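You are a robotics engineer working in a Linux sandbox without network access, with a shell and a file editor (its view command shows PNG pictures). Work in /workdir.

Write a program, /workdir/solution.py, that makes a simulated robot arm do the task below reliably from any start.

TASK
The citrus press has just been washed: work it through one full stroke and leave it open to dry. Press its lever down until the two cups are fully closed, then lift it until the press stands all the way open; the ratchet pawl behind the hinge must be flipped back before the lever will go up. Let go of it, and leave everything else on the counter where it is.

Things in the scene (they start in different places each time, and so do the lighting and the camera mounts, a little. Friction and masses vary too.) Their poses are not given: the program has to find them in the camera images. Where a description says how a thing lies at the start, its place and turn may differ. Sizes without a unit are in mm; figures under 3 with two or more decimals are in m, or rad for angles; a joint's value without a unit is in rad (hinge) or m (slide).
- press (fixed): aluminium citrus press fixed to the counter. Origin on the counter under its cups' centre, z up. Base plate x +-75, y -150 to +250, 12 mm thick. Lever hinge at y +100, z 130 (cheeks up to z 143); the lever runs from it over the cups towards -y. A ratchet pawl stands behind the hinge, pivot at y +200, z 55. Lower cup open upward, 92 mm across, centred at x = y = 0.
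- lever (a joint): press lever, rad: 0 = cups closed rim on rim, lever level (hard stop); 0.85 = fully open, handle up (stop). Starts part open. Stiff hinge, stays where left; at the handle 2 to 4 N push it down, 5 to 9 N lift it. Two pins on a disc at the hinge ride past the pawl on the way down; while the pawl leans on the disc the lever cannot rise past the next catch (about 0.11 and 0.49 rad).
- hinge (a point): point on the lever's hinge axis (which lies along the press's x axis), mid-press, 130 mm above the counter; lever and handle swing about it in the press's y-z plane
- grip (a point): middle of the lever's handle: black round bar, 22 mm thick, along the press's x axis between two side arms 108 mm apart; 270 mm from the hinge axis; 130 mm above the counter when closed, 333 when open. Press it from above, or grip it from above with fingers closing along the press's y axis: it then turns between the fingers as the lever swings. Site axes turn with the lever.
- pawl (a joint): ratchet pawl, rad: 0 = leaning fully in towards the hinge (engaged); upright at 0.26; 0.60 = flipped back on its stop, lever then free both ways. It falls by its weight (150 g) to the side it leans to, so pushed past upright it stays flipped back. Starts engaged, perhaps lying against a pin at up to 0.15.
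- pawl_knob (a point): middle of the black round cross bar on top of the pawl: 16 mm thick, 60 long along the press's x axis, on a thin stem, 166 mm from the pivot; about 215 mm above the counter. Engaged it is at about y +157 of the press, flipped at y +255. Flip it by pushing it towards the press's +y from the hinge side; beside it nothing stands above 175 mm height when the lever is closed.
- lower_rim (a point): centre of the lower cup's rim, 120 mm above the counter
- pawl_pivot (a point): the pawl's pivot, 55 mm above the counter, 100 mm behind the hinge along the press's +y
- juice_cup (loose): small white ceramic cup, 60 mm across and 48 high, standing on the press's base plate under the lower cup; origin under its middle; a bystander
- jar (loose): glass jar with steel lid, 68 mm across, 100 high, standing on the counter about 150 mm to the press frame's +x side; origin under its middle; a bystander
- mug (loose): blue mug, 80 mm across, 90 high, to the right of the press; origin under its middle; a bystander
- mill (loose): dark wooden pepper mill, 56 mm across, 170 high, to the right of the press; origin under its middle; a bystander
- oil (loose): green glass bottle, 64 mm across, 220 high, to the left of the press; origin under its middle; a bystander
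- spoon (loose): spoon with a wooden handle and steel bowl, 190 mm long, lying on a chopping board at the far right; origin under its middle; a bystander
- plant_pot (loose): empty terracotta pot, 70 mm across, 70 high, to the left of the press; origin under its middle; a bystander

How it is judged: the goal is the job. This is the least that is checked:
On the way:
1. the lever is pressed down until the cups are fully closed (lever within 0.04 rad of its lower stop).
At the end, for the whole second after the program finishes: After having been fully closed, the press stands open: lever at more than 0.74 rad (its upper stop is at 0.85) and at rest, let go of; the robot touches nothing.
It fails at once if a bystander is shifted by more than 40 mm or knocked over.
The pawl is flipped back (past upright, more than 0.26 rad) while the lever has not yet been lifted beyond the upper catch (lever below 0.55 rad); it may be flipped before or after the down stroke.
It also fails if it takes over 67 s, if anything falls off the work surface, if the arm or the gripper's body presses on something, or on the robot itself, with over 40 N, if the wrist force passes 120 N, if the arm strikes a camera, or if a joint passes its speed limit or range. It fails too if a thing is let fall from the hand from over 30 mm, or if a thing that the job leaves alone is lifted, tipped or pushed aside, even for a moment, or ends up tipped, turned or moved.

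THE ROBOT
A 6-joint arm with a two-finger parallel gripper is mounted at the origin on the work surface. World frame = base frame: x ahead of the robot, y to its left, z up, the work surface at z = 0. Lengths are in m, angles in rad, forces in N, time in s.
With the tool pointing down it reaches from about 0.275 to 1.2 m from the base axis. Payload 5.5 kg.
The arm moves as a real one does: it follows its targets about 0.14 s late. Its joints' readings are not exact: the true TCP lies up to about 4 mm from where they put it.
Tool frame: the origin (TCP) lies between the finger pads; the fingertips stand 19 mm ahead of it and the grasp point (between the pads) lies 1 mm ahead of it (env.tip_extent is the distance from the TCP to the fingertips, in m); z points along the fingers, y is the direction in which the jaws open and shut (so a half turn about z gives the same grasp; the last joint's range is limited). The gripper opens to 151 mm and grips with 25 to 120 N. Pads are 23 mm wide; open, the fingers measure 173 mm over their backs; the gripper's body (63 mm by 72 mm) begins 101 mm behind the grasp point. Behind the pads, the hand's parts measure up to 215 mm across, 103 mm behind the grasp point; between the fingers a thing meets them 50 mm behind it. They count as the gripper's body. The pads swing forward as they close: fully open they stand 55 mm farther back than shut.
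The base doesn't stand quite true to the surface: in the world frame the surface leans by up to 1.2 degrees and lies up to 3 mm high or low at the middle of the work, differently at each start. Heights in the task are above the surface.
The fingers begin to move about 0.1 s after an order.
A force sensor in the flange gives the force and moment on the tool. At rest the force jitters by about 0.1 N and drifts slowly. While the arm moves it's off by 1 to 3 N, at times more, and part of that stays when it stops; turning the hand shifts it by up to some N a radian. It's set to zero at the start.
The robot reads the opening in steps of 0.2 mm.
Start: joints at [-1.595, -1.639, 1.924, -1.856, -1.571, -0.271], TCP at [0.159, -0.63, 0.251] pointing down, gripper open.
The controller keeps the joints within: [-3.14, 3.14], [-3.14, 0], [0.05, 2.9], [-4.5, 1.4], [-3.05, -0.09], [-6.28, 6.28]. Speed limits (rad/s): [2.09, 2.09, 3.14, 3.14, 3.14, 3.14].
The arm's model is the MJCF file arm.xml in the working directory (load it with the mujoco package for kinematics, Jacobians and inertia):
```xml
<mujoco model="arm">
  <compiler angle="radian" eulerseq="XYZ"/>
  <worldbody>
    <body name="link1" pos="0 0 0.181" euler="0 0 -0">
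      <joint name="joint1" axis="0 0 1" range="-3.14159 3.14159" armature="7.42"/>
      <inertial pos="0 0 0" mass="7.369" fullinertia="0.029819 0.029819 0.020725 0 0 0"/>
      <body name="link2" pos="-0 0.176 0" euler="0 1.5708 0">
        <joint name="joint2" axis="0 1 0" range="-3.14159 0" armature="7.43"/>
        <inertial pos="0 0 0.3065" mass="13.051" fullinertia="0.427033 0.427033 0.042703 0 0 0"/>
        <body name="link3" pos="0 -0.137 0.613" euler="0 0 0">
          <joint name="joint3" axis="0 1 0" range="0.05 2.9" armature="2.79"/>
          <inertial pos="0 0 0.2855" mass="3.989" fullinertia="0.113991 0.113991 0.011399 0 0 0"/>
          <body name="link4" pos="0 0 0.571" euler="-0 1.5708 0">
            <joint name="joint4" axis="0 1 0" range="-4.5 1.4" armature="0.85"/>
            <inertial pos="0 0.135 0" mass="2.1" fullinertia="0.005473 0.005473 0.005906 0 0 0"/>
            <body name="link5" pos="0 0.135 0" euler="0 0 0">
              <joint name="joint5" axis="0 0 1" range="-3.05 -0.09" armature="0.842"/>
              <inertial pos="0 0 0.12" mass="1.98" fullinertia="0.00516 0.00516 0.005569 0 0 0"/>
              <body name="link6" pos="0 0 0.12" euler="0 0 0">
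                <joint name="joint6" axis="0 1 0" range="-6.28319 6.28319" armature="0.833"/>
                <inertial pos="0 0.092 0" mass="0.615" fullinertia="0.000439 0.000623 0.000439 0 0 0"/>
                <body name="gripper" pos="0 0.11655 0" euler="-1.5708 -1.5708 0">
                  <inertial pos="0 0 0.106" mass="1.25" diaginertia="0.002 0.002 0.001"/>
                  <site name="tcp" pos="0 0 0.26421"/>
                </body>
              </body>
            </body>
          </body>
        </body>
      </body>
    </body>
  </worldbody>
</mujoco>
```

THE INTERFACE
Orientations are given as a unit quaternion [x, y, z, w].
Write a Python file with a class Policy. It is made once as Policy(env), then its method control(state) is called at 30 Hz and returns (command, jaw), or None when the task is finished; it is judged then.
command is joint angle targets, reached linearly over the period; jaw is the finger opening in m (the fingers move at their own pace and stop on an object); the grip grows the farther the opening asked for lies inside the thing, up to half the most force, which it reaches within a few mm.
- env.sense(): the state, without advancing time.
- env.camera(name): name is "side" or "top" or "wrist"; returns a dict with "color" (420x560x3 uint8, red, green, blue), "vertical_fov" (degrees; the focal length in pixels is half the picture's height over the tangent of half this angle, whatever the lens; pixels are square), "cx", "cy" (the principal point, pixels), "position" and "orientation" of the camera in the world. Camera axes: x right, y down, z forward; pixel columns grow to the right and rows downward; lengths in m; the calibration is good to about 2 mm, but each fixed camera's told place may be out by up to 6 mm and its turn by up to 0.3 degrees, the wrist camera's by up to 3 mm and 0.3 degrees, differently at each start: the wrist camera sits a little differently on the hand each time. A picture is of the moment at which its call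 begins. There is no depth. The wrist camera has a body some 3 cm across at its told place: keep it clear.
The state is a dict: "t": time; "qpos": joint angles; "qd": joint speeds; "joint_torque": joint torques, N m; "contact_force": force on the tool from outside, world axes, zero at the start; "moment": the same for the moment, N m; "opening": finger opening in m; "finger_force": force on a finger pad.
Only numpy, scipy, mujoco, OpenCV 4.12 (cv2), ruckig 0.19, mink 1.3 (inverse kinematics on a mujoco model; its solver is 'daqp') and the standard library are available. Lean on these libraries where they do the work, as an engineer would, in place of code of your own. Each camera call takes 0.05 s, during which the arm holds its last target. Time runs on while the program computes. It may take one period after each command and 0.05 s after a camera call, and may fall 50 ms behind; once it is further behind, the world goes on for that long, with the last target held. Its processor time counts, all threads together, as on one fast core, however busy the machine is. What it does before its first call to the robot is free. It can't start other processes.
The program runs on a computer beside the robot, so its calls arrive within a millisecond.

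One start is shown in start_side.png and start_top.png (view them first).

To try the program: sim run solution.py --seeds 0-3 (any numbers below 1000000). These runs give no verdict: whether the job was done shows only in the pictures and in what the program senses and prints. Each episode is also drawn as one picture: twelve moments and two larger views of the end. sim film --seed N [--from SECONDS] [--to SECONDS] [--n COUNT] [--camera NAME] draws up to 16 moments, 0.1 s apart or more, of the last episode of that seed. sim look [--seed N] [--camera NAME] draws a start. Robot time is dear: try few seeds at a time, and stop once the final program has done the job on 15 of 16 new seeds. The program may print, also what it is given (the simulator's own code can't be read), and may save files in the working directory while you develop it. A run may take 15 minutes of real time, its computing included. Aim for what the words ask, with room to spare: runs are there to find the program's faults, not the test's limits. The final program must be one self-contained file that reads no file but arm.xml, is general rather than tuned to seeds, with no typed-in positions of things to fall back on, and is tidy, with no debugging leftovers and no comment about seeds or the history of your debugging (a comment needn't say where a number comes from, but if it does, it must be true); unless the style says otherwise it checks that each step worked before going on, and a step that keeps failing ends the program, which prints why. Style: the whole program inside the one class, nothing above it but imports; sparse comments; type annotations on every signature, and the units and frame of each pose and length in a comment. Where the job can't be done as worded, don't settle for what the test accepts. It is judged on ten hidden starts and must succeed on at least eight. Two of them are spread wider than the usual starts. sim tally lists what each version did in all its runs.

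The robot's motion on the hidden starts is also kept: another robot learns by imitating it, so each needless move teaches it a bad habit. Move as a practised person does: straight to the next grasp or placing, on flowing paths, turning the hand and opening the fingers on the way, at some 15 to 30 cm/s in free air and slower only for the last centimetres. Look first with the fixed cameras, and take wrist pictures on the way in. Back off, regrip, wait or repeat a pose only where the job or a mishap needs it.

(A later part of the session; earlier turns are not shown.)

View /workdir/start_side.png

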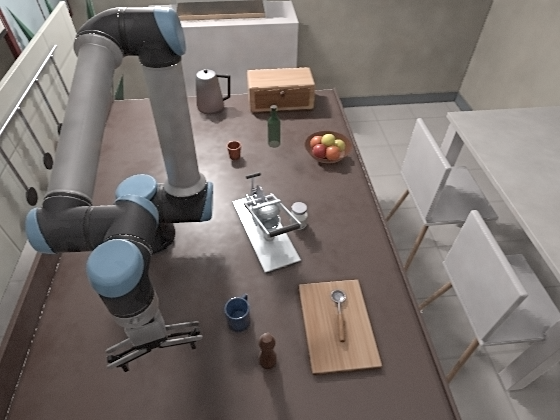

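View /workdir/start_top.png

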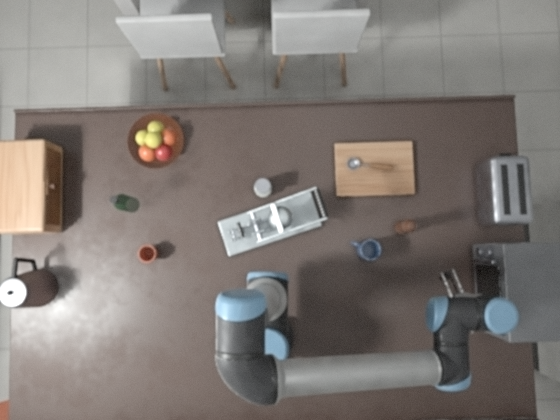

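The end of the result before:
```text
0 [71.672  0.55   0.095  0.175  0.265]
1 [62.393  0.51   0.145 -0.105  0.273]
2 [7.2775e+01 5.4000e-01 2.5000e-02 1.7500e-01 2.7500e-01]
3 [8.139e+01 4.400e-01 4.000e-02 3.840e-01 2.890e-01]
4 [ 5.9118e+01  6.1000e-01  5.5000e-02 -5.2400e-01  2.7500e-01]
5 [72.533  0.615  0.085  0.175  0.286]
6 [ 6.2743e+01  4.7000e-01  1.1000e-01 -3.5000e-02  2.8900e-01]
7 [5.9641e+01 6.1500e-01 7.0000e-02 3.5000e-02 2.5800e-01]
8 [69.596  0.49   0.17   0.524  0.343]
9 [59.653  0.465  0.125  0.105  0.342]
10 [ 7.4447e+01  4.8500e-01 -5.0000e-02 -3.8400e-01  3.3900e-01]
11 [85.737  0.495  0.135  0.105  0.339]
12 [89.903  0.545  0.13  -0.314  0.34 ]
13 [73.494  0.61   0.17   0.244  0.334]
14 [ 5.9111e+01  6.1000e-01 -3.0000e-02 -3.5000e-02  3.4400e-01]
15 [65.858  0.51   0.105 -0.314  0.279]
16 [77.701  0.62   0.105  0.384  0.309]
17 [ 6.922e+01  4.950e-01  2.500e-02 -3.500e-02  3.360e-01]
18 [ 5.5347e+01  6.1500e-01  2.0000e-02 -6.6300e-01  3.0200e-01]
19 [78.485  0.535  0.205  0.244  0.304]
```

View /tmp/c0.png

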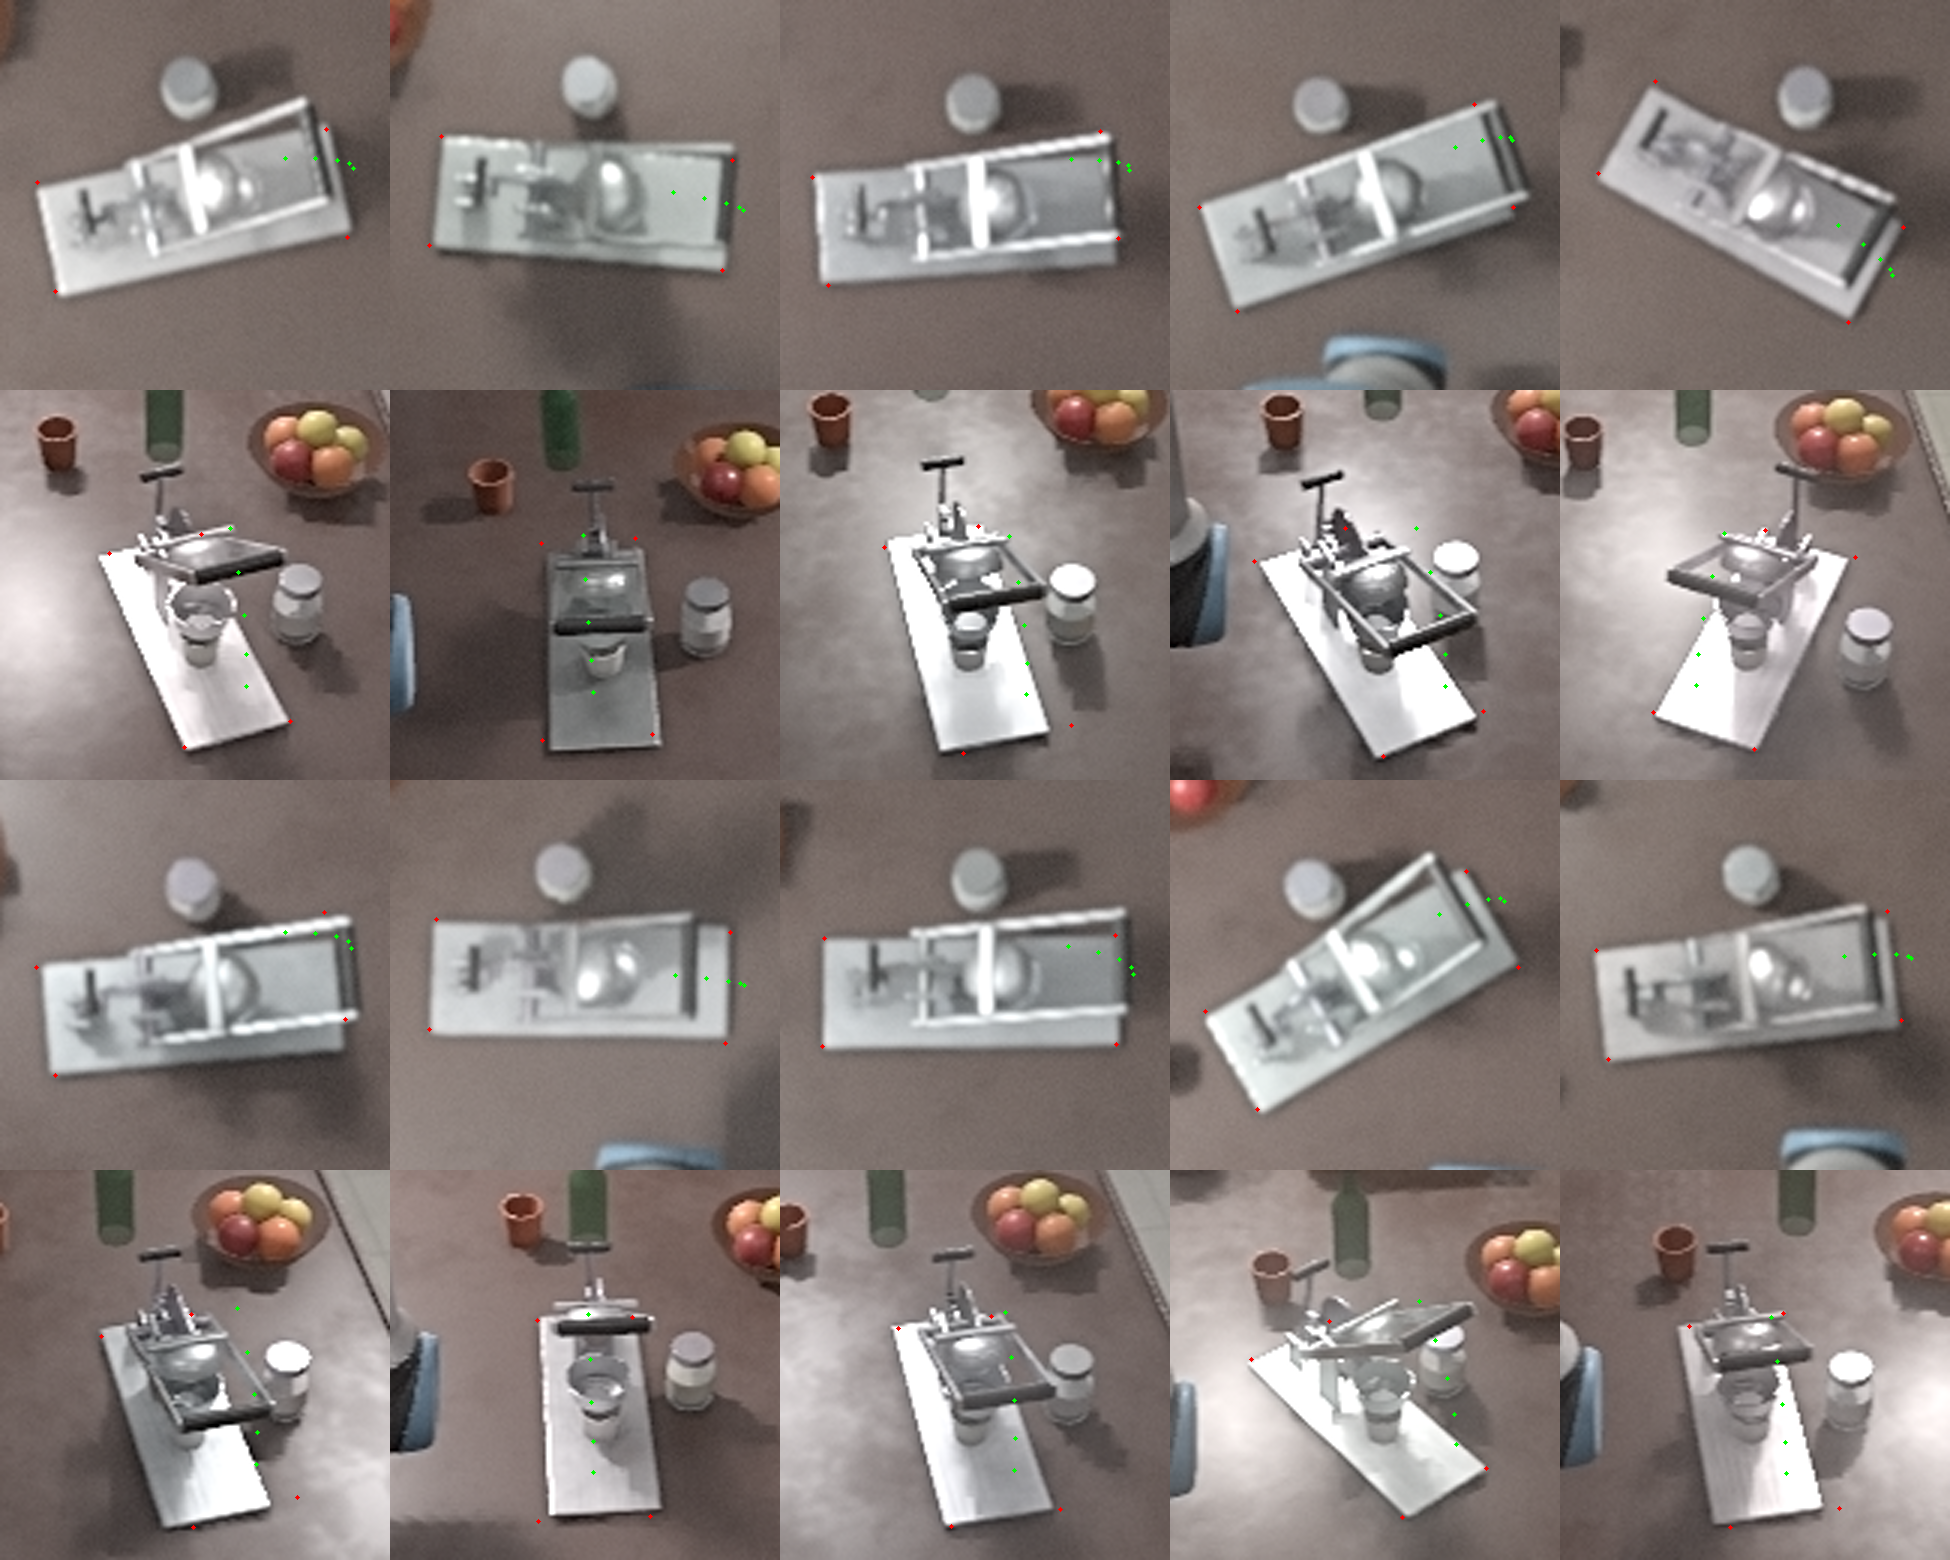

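```bash
cd /workdir; cat > vis.py <<'E'
import pickle,cv2,numpy as np,time,sys
from scipy.spatial.transform import Rotation
from scipy.optimize import least_squares
from scipy.ndimage import gaussian_filter1d
class V:
    HINGE=np.array([0,.1,.13]); PIVOT=np.array([0,.2,.055])
    def view(s,c):
        return dict(grey=c['color'][...,1].astype(np.float32),rgb=c['color'],eye=np.array(c['position']),axes=Rotation.from_quat(c['orientation']).as_matrix(),
          focal=210/np.tan(np.radians(c['vertical_fov'])/2),centre=np.array([c['cx'],c['cy']]),shift=np.zeros(2))
    def project(s,v,P):
        p=(P-v['eye'])@v['axes']; return p[...,:2]/p[...,2:]*v['focal']+v['centre']
    def sample(s,img,uv):
        uv=uv.astype(np.float32); return cv2.remap(img,uv[...,0],uv[...,1],cv2.INTER_LINEAR,borderMode=cv2.BORDER_REPLICATE)
    def axes(s,p): return cv2.Rodrigues(np.array([p[3],p[4],0]))[0]@cv2.Rodrigues(np.array([0,0,p[5]]))[0]
    def handle(s,a): return s.HINGE+.27*np.array([0,-np.cos(a),np.sin(a)])
    def knob(s,a): return s.PIVOT+.166*np.array([0,np.sin(a-.26),np.cos(a-.26)])
    def parts(s,p): return np.array([np.zeros(3),s.handle(p[6]),s.knob(p[7])])
    def outline(s,v,p):
        R=s.axes(p); eye=(v['eye']-p[:3])@R; C=s.parts(p); E=[]
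        X,Y,Z=np.eye(3)
        for g in (-1,1):
            E.append((0,np.array([g*.075,.05,.012]),Y*.19,-g*X,24))
            E.append((0,np.array([0,.05+g*.2,.012]),X*.065,-g*Y,12))
            for k,r,h,n in ((1,.011,.042,14),(2,.008,.024,8)):
                d=np.cross(X,eye-C[k]); d*=g/np.linalg.norm(d)
                E.append((k,r*d,X*h,d,n))
        part=np.concatenate([np.full(e[4],e[0]) for e in E])
        off=np.vstack([e[1]+np.linspace(-1,1,e[4])[:,None]*e[2] for e in E])
        al=np.vstack([np.tile(e[2],(e[4],1)) for e in E]); br=np.vstack([np.tile(e[3],(e[4],1)) for e in E])
        P=(C[part]+off)@R.T+p[:3]; uv=s.project(v,P)
        t=s.project(v,P+.01*al@R.T)-uv; b=s.project(v,P+.001*br@R.T)-uv
        n=t[:,::-1]*[1,-1]; n*=(np.sign((n*b).sum(1))/np.linalg.norm(n,axis=1))[:,None]
        return part,off,uv+v['shift'],n
    def match(s,v,p,reach,use):
        part,off,uv,n=s.outline(v,p)
        k=np.arange(-reach-1,reach+1.01,.25)
        prof=s.sample(v['grey'],uv[:,None]+k[:,None]*n[:,None])
        g=gaussian_filter1d(np.log(prof+30),2.5,axis=1,order=1,mode='nearest')*4
        j=(g*np.exp(-.5*(k/reach)**2)).argmax(1); st=g[np.arange(len(j)),j]
        ok=(st>.03)&(abs(k[j])<reach)&np.isin(part,use)&(uv>5).all(1)&(uv<[555,415]).all(1)
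        v['m']=(part[ok],off[ok],(uv+k[j,None]*n)[ok],n[ok])
    def solve(s,views,p):
        def res(x):
            R=s.axes(x); C=s.parts(x); out=[x[2:5]/[.003,.01,.01],(x[6:8]-p[6:8])/.1,x[8:]/1.5]
            for v,sh in zip(views,x[8:].reshape(-1,2)):
                part,off,q,n=v['m']; r=((s.project(v,(C[part]+off)@R.T+x[:3])+sh-q)*n).sum(1)/.7
                out.append(r/(1+r*r)**.4*.6)
            return np.concatenate(out)
        x=least_squares(res,np.r_[p,np.ravel([v['shift'] for v in views])],method='lm',x_scale='jac',ftol=1e-3,max_nfev=120).x
        for v,sh in zip(views,x[8:].reshape(-1,2)): v['shift']=sh
        return x[:8]
    def barscore(s,v,p,k):
        part,off,uv,n=s.outline(v,p); m=part==k
        L=np.log(30+s.sample(v['grey'],uv[m,None]+np.array([-1.2,1.2])[:,None]*n[m,None]))
        return np.tanh((L[:,1]-L[:,0])/.3).mean()
    def scan(s,views,p,k,angles):
        sc=[]
        for a in angles:
            q=p.copy(); q[5+k]=a; sc.append(sum(s.barscore(v,q,k) for v in views))
        return np.array(sc)
    def coarse(s,v):
        st=0.01
        xs=np.arange(0.1,1.1,st); ys=np.arange(-0.7,0.7,st)
        X,Y=np.meshgrid(xs,ys); g=s.sample(v['rgb'].min(2).astype(np.float32),s.project(v,np.stack([X,Y,0*X+0.012],-1)))
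        k=np.arange(-24,25)*st; a,b=np.meshgrid(k,k); best=[]
        for yaw in np.radians(np.arange(-90,90,4)):
            u=a*np.cos(yaw)+b*np.sin(yaw); w=-a*np.sin(yaw)+b*np.cos(yaw)
            d=np.maximum(abs(u)-.075,abs(w)-.2)
            i=(d<0)&(d>-.03); o=(d>0)&(d<.025)
            r=cv2.filter2D(g,-1,(i/i.sum()-o/o.sum()).astype(np.float32)); _,m,_,l=cv2.minMaxLoc(r); best.append((m,xs[l[0]],ys[l[1]],yaw))
        return max(best)
    def locate(s,views):
        m,x,y,yaw=s.coarse(views[0])
        p=np.array([x+.05*np.sin(yaw),y-.05*np.cos(yaw),0,0,0,yaw,.4,0.05])
        for reach in (9,6,3):
            for v in views: s.match(v,p,reach,[0])
            p=s.solve(views,p)
        A=np.arange(0,.86,.01); o=p.copy(); o[:3]+=s.axes(p)@[0,.1,0]; o[5]+=np.pi
        sc=s.scan(views,p,1,A); so=s.scan(views,o,1,A); p[6]=A[sc.argmax()]
        B=np.arange(0,.61,.02); sp=s.scan(views,p,2,B); p[7]=B[sp.argmax()]
        info=(sc.max(),sc[abs(A-p[6])>.06].max(),so.max(),sp.max(),sp[abs(B-p[7])>.1].max(),p[6],p[7])
        for reach in (3,2):
            for v in views: s.match(v,p,reach,[0,1,2])
            p=s.solve(views,p)
        return p,info
    def draw(s,v,p,z=3,half=65):
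        cen=s.project(v,p[:3]+s.axes(p)@[0,.03,.12]).astype(int)-half
        im=cv2.resize(v['rgb'][cen[1]:cen[1]+2*half,cen[0]:cen[0]+2*half,::-1],None,fx=z,fy=z,interpolation=cv2.INTER_CUBIC)
        for q in s.outline(v,p)[2]: cv2.circle(im,tuple(((q-cen+.5)*z).astype(int)),1,(0,0,255),-1)
        return im
if __name__=='__main__':
  np.set_printoptions(suppress=True,precision=3,linewidth=200); out=[]; s=V()
  for i in range(20):
    d=pickle.load(open(f'data/s{i:03d}.pkl','rb')); t=time.process_time()
    vs=[s.view(d[n]) for n in ('top','side')]; p,info=s.locate(vs)
    print(i,p,np.round(info,2),np.round([v['shift'] for v in vs],1).ravel(),round(time.process_time()-t,2))
    out.append(np.vstack([s.draw(v,p) for v in vs]))
  for j in range(2): cv2.imwrite(f'/tmp/c{j}.png',np.vstack([np.hstack(out[j*10+k*5:j*10+k*5+5]) for k in range(2)]))
E
OMP_NUM_THREADS=1 python vis.py
```

View /tmp/c1.png

```text
0 [0.556 0.041 0.001 0.009 0.001 0.215 0.64  0.031] [1.42 0.53 0.42 1.65 0.51 0.64 0.04] [-0.4 -1.  -0.9  0.1] 0.9
1 [ 0.509  0.086 -0.001 -0.     0.    -0.104  0.434 -0.   ] [1.67 0.38 0.55 1.47 0.53 0.43 0.  ] [-1.4  1.1  1.3  1.8] 0.73
2 [ 0.546 -0.024  0.001  0.004  0.001  0.169  0.53   0.079] [1.01 0.55 0.39 1.7  0.48 0.53 0.08] [ 0.2 -0.5 -0.4 -0.5] 0.72
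3 [ 0.454 -0.008 -0.    -0.004 -0.002  0.343  0.316  0.001] [0.75 0.5  0.35 1.64 0.7  0.33 0.  ] [-0.   0.3  0.5  0.7] 0.72
4 [ 0.584  0.012 -0.    -0.002  0.001 -0.496  0.56   0.092] [1.66 0.54 0.43 1.57 0.87 0.56 0.08] [-0.2 -0.2 -0.3  0.7] 0.82
5 [0.619 0.036 0.    0.002 0.002 0.166 0.312 0.001] [0.87 0.23 0.36 1.68 0.52 0.3  0.  ] [ 0.2 -0.7 -0.7 -0.4] 0.6
6 [ 0.475  0.062  0.002  0.004 -0.001 -0.002  0.719  0.01 ] [1.83 0.63 0.43 1.38 0.48 0.72 0.  ] [ 0.4  0.9  1.  -1.2] 0.62
7 [ 0.611  0.017  0.002  0.008 -0.     0.035  0.407 -0.004] [0.83 0.55 0.32 1.28 0.55 0.41 0.  ] [ 0.3 -0.9 -0.8 -0.7] 0.68
8 [0.515 0.127 0.    0.    0.003 0.558 0.667 0.04 ] [1.38 0.64 0.41 1.57 0.43 0.66 0.04] [-0.2  0.   0.1  0.9] 0.71
9 [ 0.457  0.079  0.     0.001 -0.     0.088  0.607  0.076] [1.65 0.58 0.45 1.74 0.45 0.6  0.08] [ 0.2 -1.5 -1.8 -0.2] 0.73
10 [ 0.457 -0.092  0.     0.001 -0.001 -0.422  0.494  0.08 ] [1.17 0.31 0.47 1.52 0.5  0.5  0.08] [ 0.9 -0.8 -0.8 -0.5] 0.64
11 [ 0.5    0.089  0.    -0.003  0.001  0.104  0.351 -0.001] [1.1  0.52 0.46 1.31 0.53 0.35 0.  ] [ 0.2 -0.4 -0.   0.1] 0.61
12 [ 0.513  0.073  0.001  0.004 -0.002 -0.383  0.455  0.091] [1.63 0.72 0.53 1.65 0.59 0.45 0.08] [-0.6 -0.6 -0.6  0.5] 0.59
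13 [ 0.614  0.12  -0.     0.003  0.002  0.222  0.29   0.003] [0.97 0.47 0.28 1.66 0.51 0.3  0.  ] [-0.6 -1.4 -1.5  0.8] 0.66
14 [ 0.604 -0.084 -0.001 -0.002  0.001 -0.045  0.558  0.082] [0.83 0.31 0.37 1.6  0.48 0.56 0.08] [-0.5 -0.7 -0.6  1. ] 0.59
15 [ 0.492  0.054  0.     0.007 -0.003 -0.343  0.535  0.078] [1.59 0.54 0.48 1.77 0.57 0.53 0.08] [-0.9 -0.   0.3  0.5] 0.58
16 [ 0.642  0.059  0.001 -0.002 -0.002  0.414  0.572  0.09 ] [1.44 0.37 0.4  1.55 0.49 0.56 0.08] [ 0.4  0.9  0.8 -0.4] 0.67
17 [ 0.491 -0.029  0.     0.007 -0.002 -0.04   0.37  -0.019] [1.38 0.68 0.48 1.64 0.52 0.38 0.  ] [-1.4  0.5  0.7  0.9] 0.58
18 [ 0.579 -0.021  0.001  0.006 -0.008 -0.673  0.706 -0.012] [1.41 0.53 0.29 1.61 0.56 0.7  0.  ] [ 0.3 -0.4 -0.3 -0.6] 0.62
19 [ 0.53   0.149  0.     0.007  0.     0.164  0.409 -0.002] [1.14 0.61 0.45 1.24 0.49 0.42 0.  ] [-0.7 -0.6 -0.8  0.4] 0.59
```

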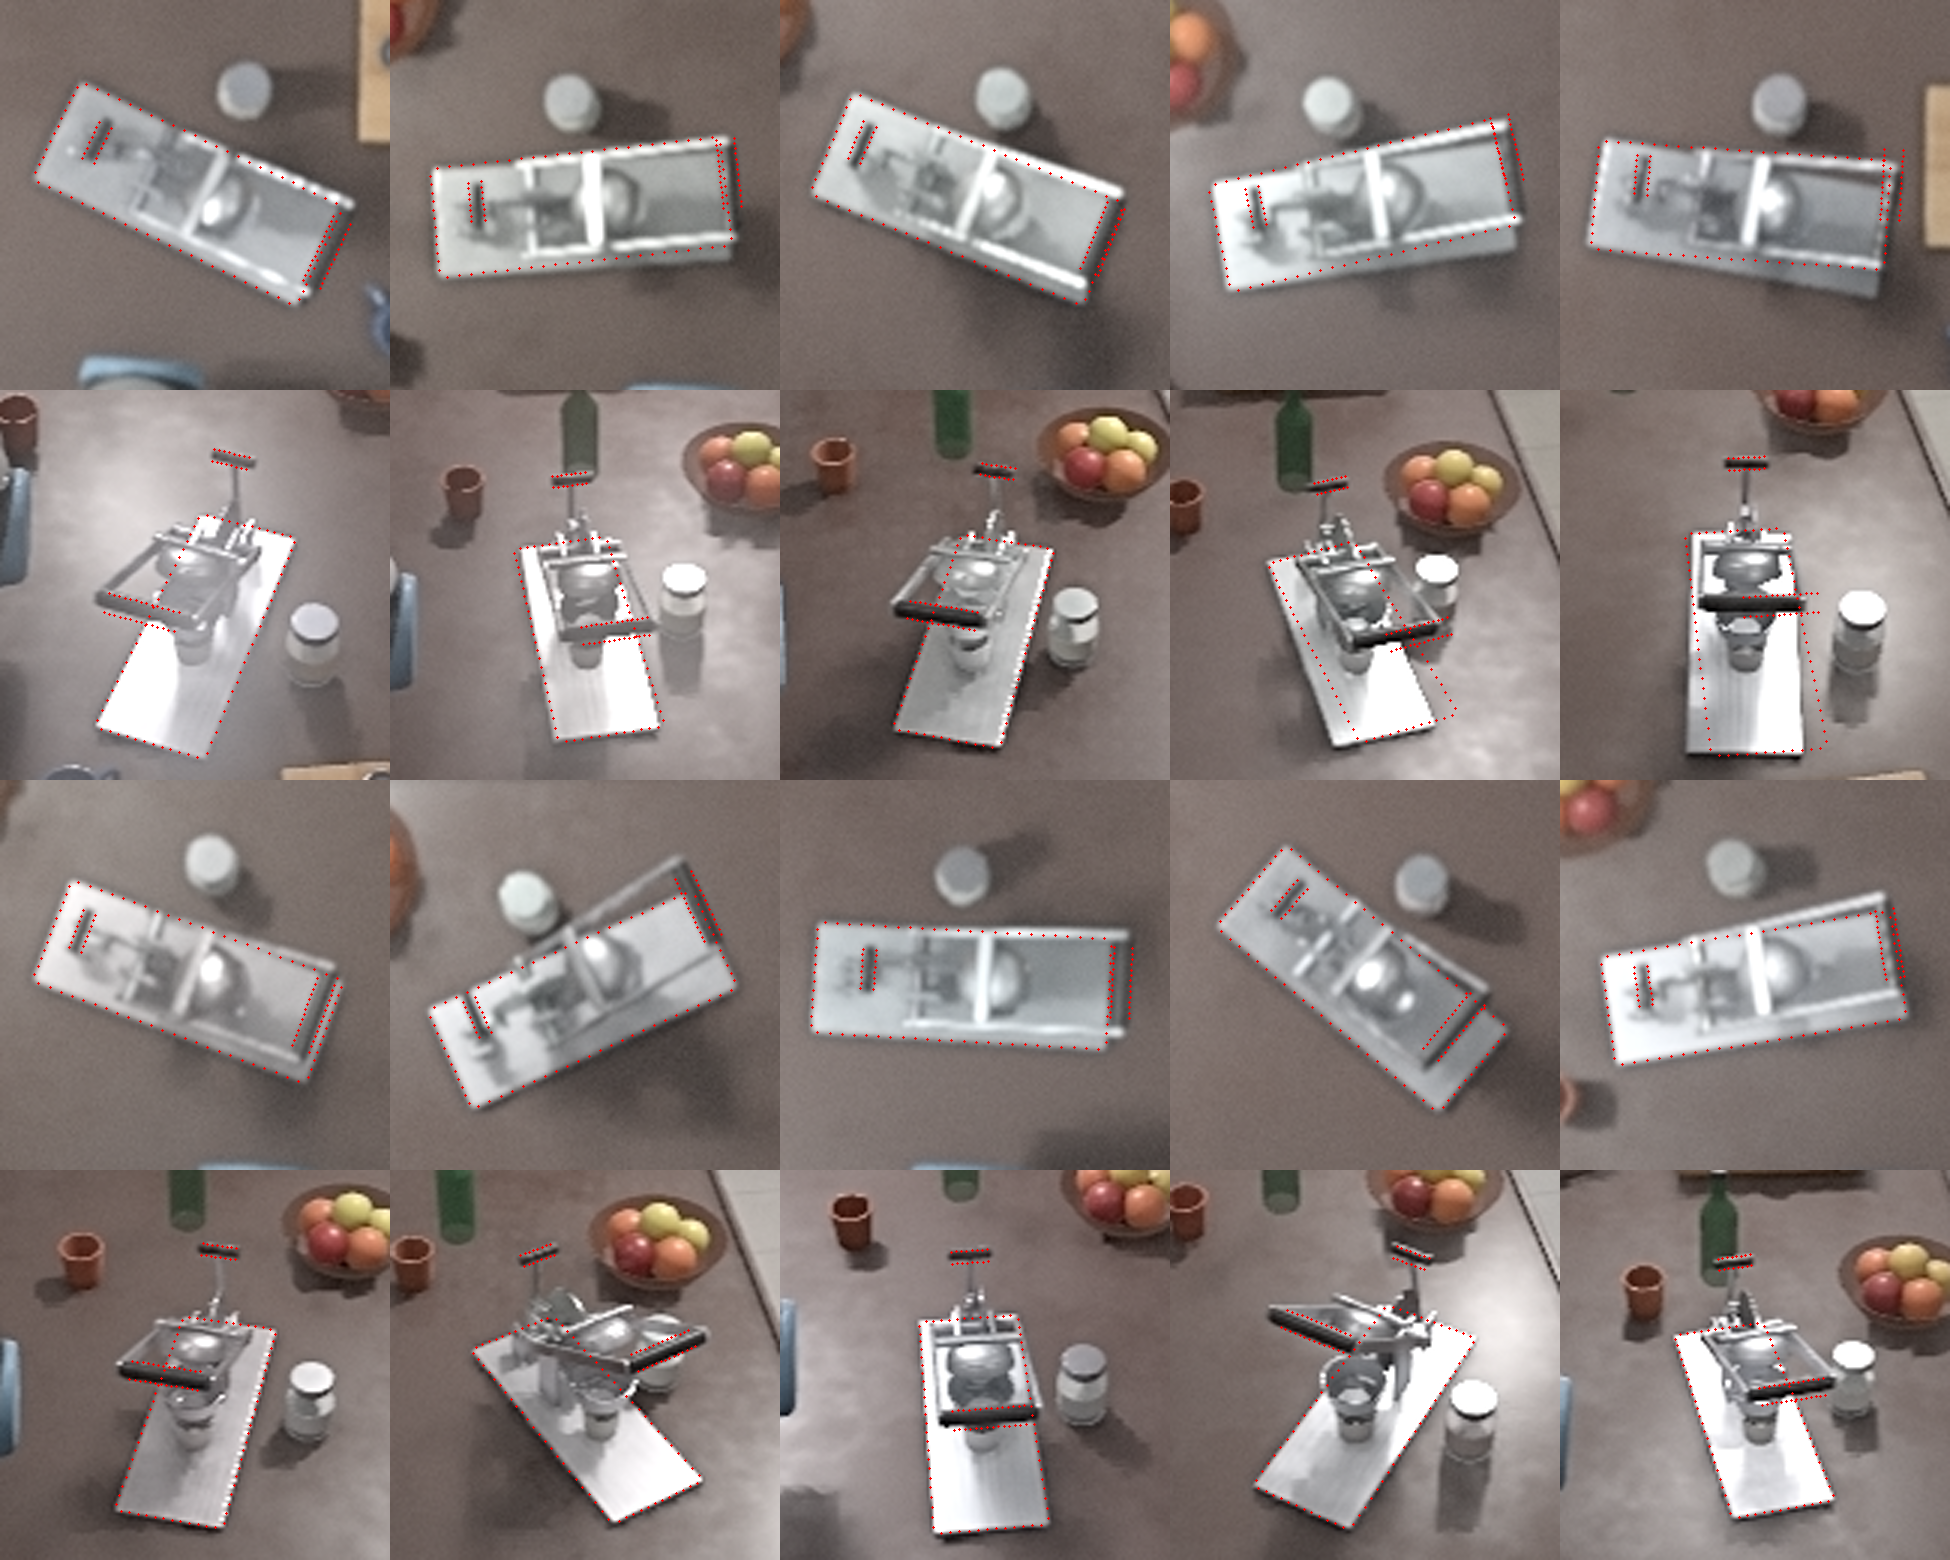

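```bash
cd /workdir; python - <<'E'
t=open('vis.py').read()
a=t.index("    def coarse"); b=t.index("        A=np.arange")
t=t[:a]+'''    def coarse(s,views):
        st=0.007; N=32
        X,Y=np.meshgrid(np.arange(0.0,1.2,st),np.arange(-0.7,0.7,st)); P=np.stack([X,Y,0*X+0.012],-1); G=0
        for v in views:
            L=np.log(30+s.sample(v['grey'],s.project(v,P)))
            g=np.dstack(np.gradient(L)[::-1]); G=G+g/np.sqrt((g*g).sum(2,keepdims=True)+.06**2)
        G=G.astype(np.float32)
        k=np.arange(-N,N+1)*st; a,b=np.meshgrid(k,k); best=[]
        for yaw in np.radians(np.arange(-90,90,3)):
            u=a*np.cos(yaw)+b*np.sin(yaw); w=-a*np.sin(yaw)+b*np.cos(yaw)
            K=np.dstack(np.gradient(np.clip(.5-np.maximum(abs(u)-.075,abs(w)-.2)/st,0,1))[::-1]).astype(np.float32)
            r=cv2.matchTemplate(G,K,cv2.TM_CCORR)/157; _,m,_,l=cv2.minMaxLoc(r); best.append((m,X[0,l[0]+N],Y[l[1]+N,0],yaw))
        m=max(best); print(round(m[0],2),round(max([0]+[b[0] for b in best if np.hypot(b[1]-m[1],b[2]-m[2])>.15]),2),end=' ')
        return m
    def locate(s,views):
        m,x,y,yaw=s.coarse(views)
        p=np.array([x+.05*np.sin(yaw),y-.05*np.cos(yaw),0,0,0,yaw,.4,0.05])
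        for reach in (4,2.5):
            for v in views: s.match(v,p,reach,[0])
            p=s.solve(views,p)
'''+t[b:]
t=t.replace("r/(1+r*r)**.4*.6","r/(1+r*r)**.3*.6")
open('vis.py','w').write(t)
E
OMP_NUM_THREADS=1 python vis.py
```

View /tmp/c1.png

View /tmp/c0.png

```text
1.3 0.79 0 [0.556 0.041 0.001 0.009 0.001 0.216 0.637 0.044] [1.45 0.54 0.42 1.69 0.49 0.64 0.04] [-0.4 -1.  -0.9  0.1] 1.15
1.04 0.74 1 [ 0.51   0.094 -0.001 -0.005  0.001 -0.104  0.379  0.32 ] [1.44 0.45 0.48 0.52 0.48 0.38 0.34] [ 0.1  1.3  1.2 -0.2] 1.26
1.21 0.9 2 [ 0.531 -0.025  0.001  0.005  0.001  0.08   0.53   0.081] [1.14 0.68 0.55 1.73 0.5  0.53 0.08] [ 0.3  0.3  0.2 -0.4] 1.03
1.33 0.8 3 [ 0.454 -0.008  0.    -0.004 -0.002  0.345  0.331 -0.005] [0.76 0.49 0.36 1.65 0.71 0.33 0.  ] [-0.1  0.2  0.5  0.8] 1.04
1.27 0.83 4 [ 0.584  0.013 -0.    -0.003  0.002 -0.496  0.559  0.089] [1.66 0.53 0.43 1.6  0.87 0.56 0.08] [-0.1 -0.2 -0.3  0.8] 1.0
1.3 0.72 5 [ 0.6    0.032  0.001  0.005 -0.001  0.071  0.313 -0.004] [1.62 0.46 0.41 1.79 0.55 0.31 0.  ] [-0.1  0.1 -0.2 -0.7] 1.22
1.32 0.58 6 [ 0.475  0.062  0.002  0.005 -0.001 -0.002  0.72   0.007] [1.84 0.63 0.43 1.34 0.48 0.72 0.  ] [ 0.4  0.8  1.  -1.3] 1.16
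1.32 0.61 7 [ 0.611  0.017  0.002  0.008  0.     0.035  0.411 -0.01 ] [0.96 0.54 0.32 1.4  0.55 0.41 0.  ] [ 0.4 -0.9 -0.8 -0.7] 0.97
1.41 0.8 8 [ 0.515  0.128  0.    -0.001  0.003  0.558  0.661  0.033] [1.4  0.65 0.42 1.59 0.47 0.66 0.04] [-0.1  0.   0.1  0.9] 0.94
0.93 0.45 9 [ 0.457  0.079  0.    -0.    -0.     0.088  0.605  0.077] [1.64 0.59 0.45 1.73 0.45 0.6  0.08] [ 0.2 -1.5 -1.8 -0.1] 0.97
1.14 0.7 10 [ 0.457 -0.092  0.001  0.002 -0.001 -0.422  0.498  0.081] [1.16 0.31 0.48 1.51 0.5  0.5  0.08] [ 0.9 -0.9 -0.8 -0.5] 0.89
1.37 0.55 11 [ 0.5    0.088  0.    -0.003  0.001  0.103  0.351 -0.01 ] [1.1  0.5  0.47 1.26 0.53 0.36 0.  ] [ 0.4 -0.6  0.1  0.1] 0.79
1.12 0.79 12 [ 0.513  0.073  0.001  0.005 -0.002 -0.383  0.455  0.081] [1.59 0.75 0.53 1.62 0.6  0.45 0.08] [-0.6 -0.7 -0.6  0.4] 1.08
1.0 0.54 13 [0.593 0.115 0.    0.007 0.002 0.131 0.316 0.011] [1.49 0.6  0.34 1.73 0.51 0.32 0.  ] [-0.7 -1.7 -1.7  1.1] 1.05
1.25 0.89 14 [ 0.585 -0.081 -0.001 -0.004  0.001 -0.154  0.56   0.081] [1.22 0.52 0.44 1.75 0.51 0.56 0.08] [-0.5  0.2  0.2  1.6] 1.1
1.38 0.66 15 [ 0.492  0.054  0.     0.008 -0.003 -0.343  0.536  0.081] [1.59 0.54 0.48 1.77 0.57 0.53 0.08] [-0.8 -0.   0.3  0.6] 0.85
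1.32 0.58 16 [ 0.642  0.06   0.001 -0.003 -0.002  0.414  0.572  0.09 ] [1.44 0.39 0.4  1.59 0.49 0.56 0.08] [ 0.5  0.9  0.9 -0.2] 0.87
1.4 0.52 17 [ 0.491 -0.029  0.     0.008 -0.002 -0.039  0.376 -0.017] [1.38 0.67 0.49 1.65 0.52 0.38 0.  ] [-1.4  0.5  0.7  0.8] 1.09
1.27 0.74 18 [ 0.579 -0.02   0.001  0.005 -0.008 -0.673  0.699 -0.003] [1.42 0.53 0.28 1.62 0.56 0.7  0.  ] [ 0.4 -0.4 -0.4 -0.5] 0.83
1.28 0.71 19 [ 0.53   0.149 -0.     0.008  0.     0.163  0.414 -0.006] [1.16 0.62 0.45 1.24 0.5  0.42 0.  ] [-0.7 -0.6 -0.8  0.5] 0.98
```

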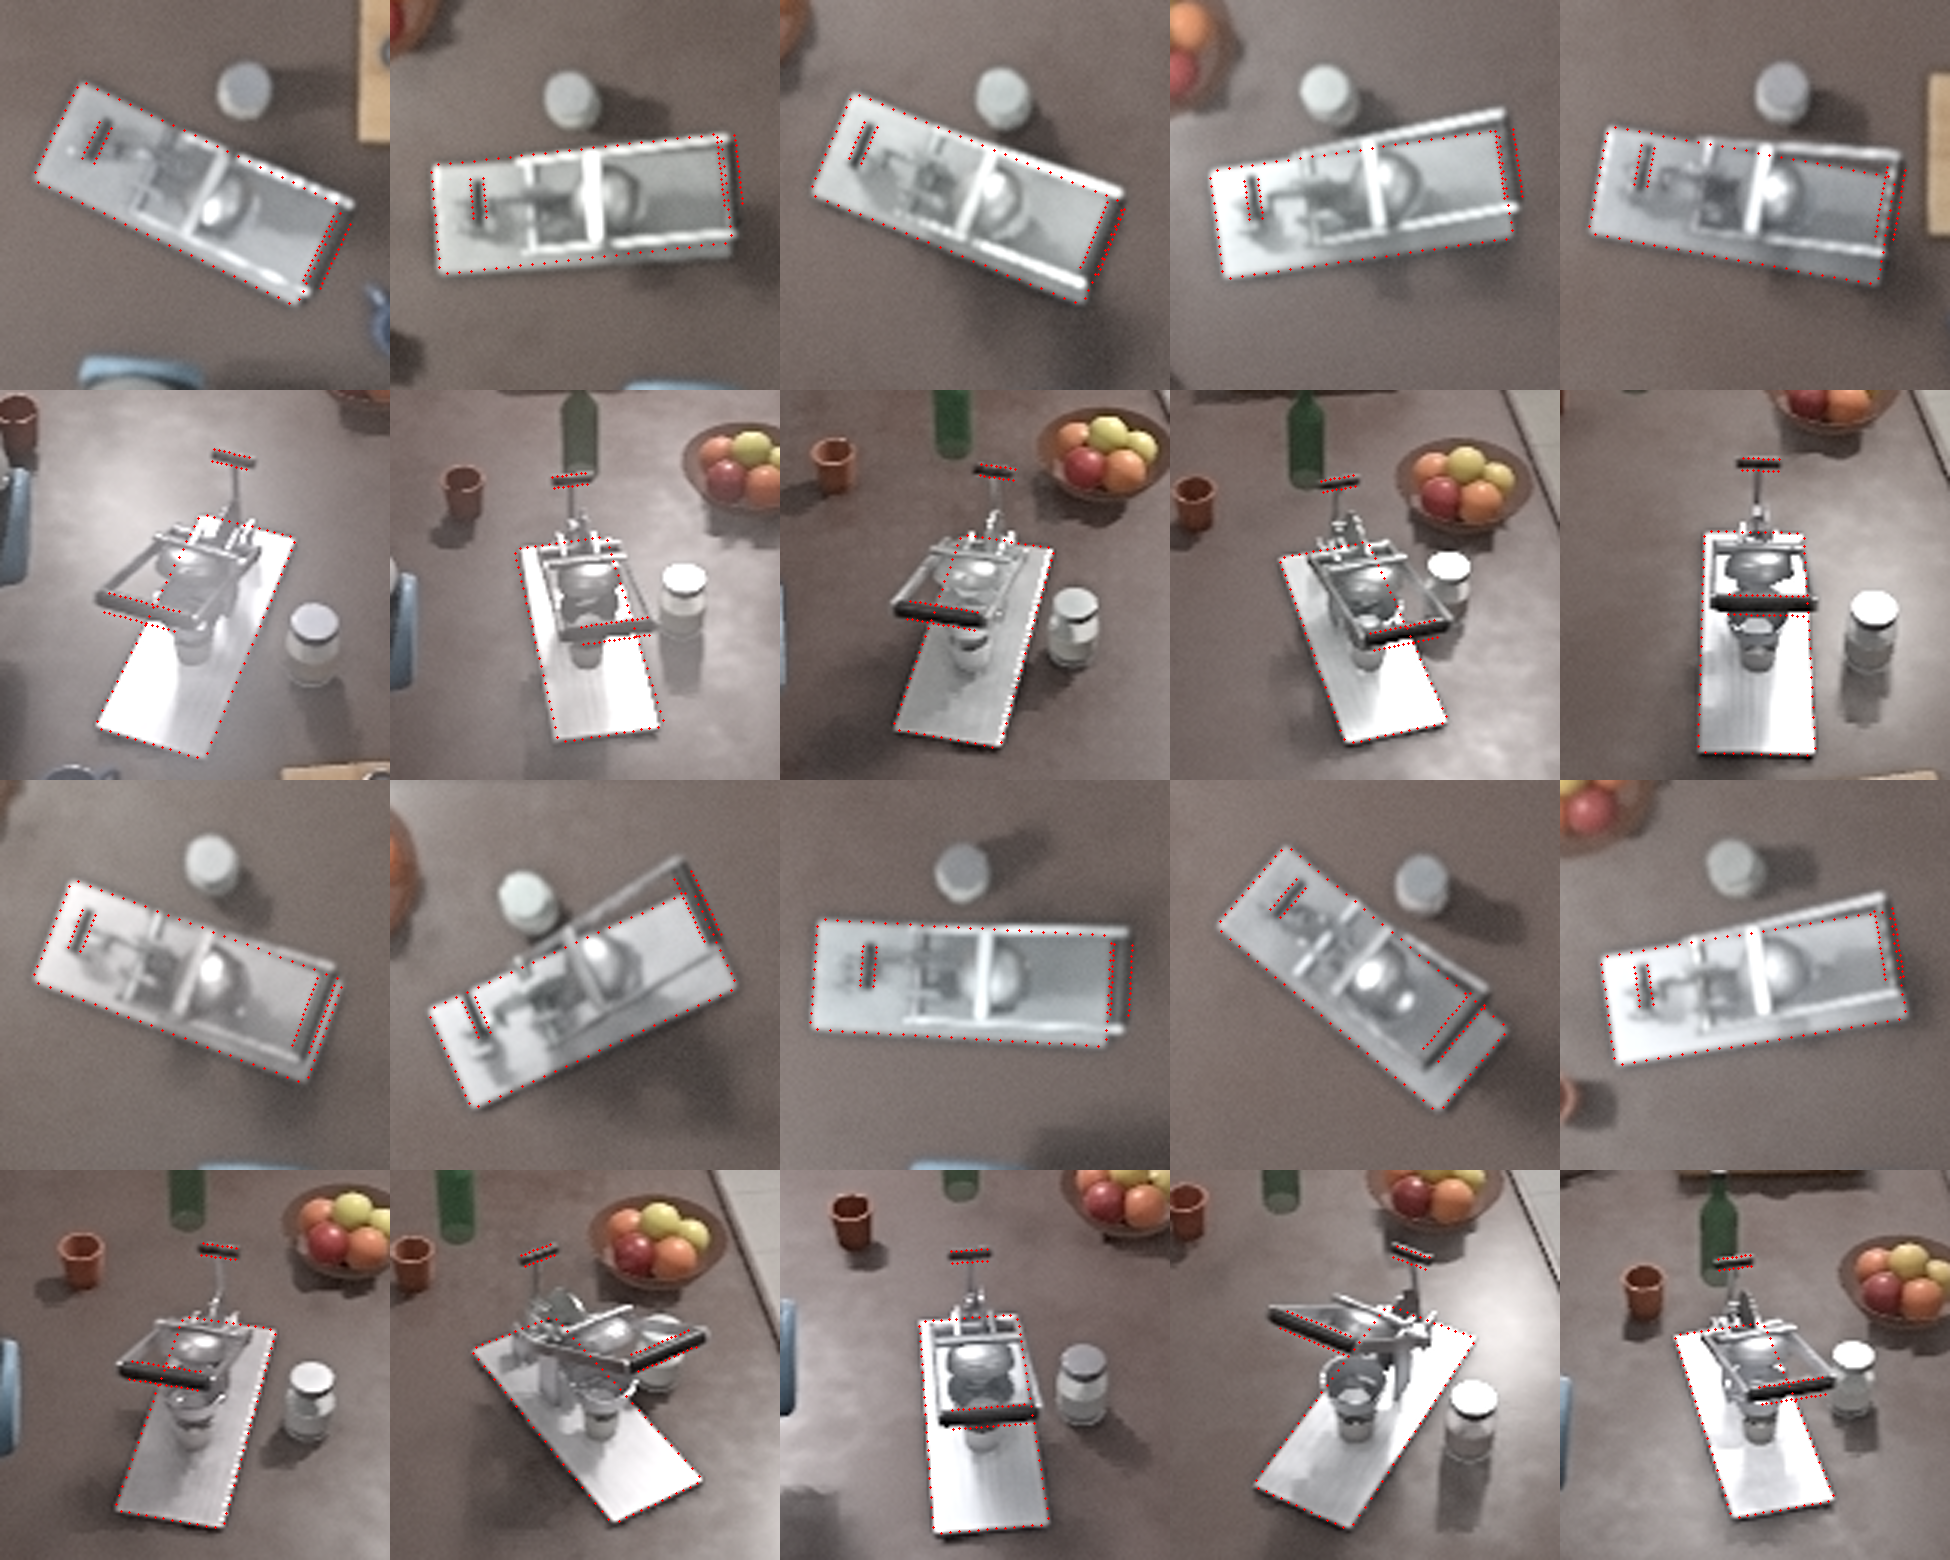

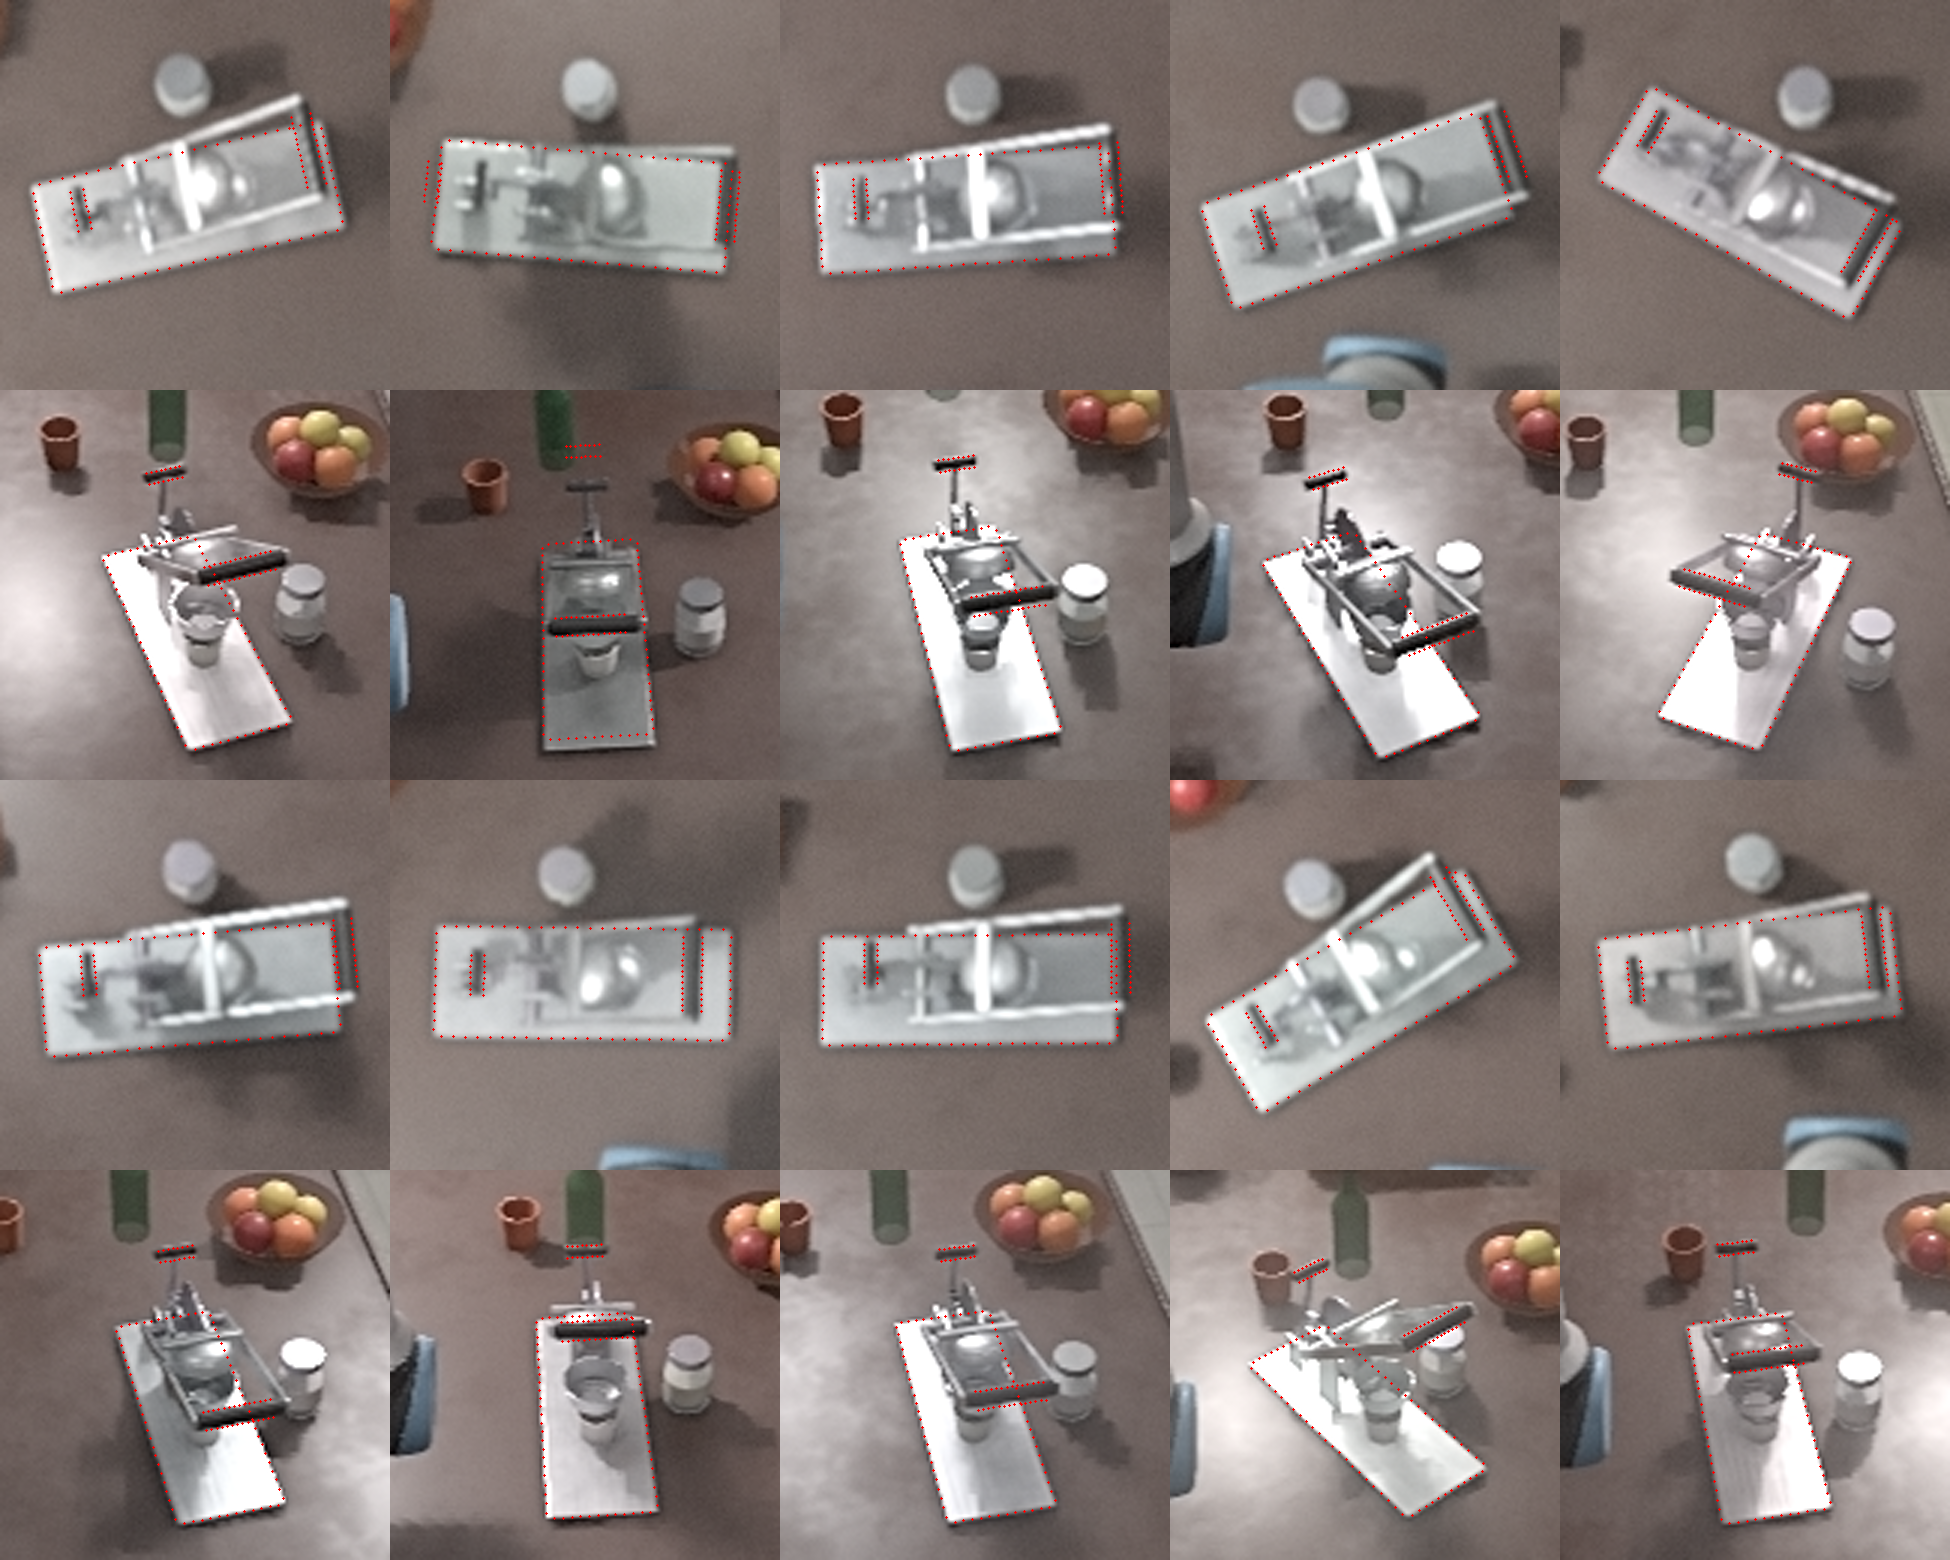

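```bash
cd /workdir; python - <<'E'
import mujoco,mink,numpy as np,time,ruckig,pickle,inspect
from scipy.spatial.transform import Rotation as R
np.set_printoptions(suppress=True,precision=4)
m=mujoco.MjModel.from_xml_path('arm.xml'); c=mink.Configuration(m)
d=pickle.load(open('data/s000.pkl','rb')); c.update(d['state']['qpos'])
T=c.get_transform_frame_to_world('tcp','site').as_matrix(); print(T)
w=d['wrist']; print(T[:3,:3].T@(w['position']-T[:3,3]), T[:3,:3].T@R.from_quat(w['orientation']).as_matrix())
t=mink.FrameTask('tcp','site',1,1); T[0,3]+=.01; t.set_target(mink.SE3.from_matrix(T))
t0=time.process_time()
for i in range(3): c.integrate_inplace(mink.solve_ik(c,[t],1.,'daqp',damping=1e-8),1.); print(t.compute_error(c))
print(time.process_time()-t0, inspect.signature(mink.solve_ik))
print([x for x in dir(ruckig) if x[0]!='_'])
E
```

```text
[[ 0.2443 -0.9697 -0.      0.1588]
 [-0.9697 -0.2443  0.     -0.6303]
 [-0.      0.     -1.      0.251 ]
 [ 0.      0.      0.      1.    ]]
[ 0.0963  0.0026 -0.204 ] [[ 0.0002 -0.9359 -0.3522]
 [ 1.      0.0002  0.0002]
 [-0.0001 -0.3522  0.9359]]
[ 0.0001  0.     -0.      0.      0.      0.    ]
[ 0. -0. -0.  0.  0.  0.]
[ 0. -0. -0.  0.  0.  0.]
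0.00425323699999991 (configuration: mink.configuration.Configuration, tasks: Sequence[mink.tasks.task.BaseTask], dt: float, solver: str, damping: float = 1e-12, safety_break: bool = False, limits: Optional[Sequence[mink.limits.limit.Limit]] = None, constraints: Optional[Sequence[mink.tasks.task.Task]] = None, **kwargs) -> numpy.ndarray
['Bound', 'BrakeProfile', 'Continuous', 'ControlInterface', 'Discrete', 'DurationDiscretization', 'Error', 'ErrorExecutionTimeCalculation', 'ErrorInvalidInput', 'ErrorPositionalLimits', 'ErrorSynchronizationCalculation', 'Finished', 'InputParameter', 'No', 'OutputParameter', 'Phase', 'Position', 'Profile', 'Result', 'Ruckig', 'RuckigError', 'Synchronization', 'Time', 'TimeIfNecessary', 'Trajectory', 'Velocity', 'Working']
```

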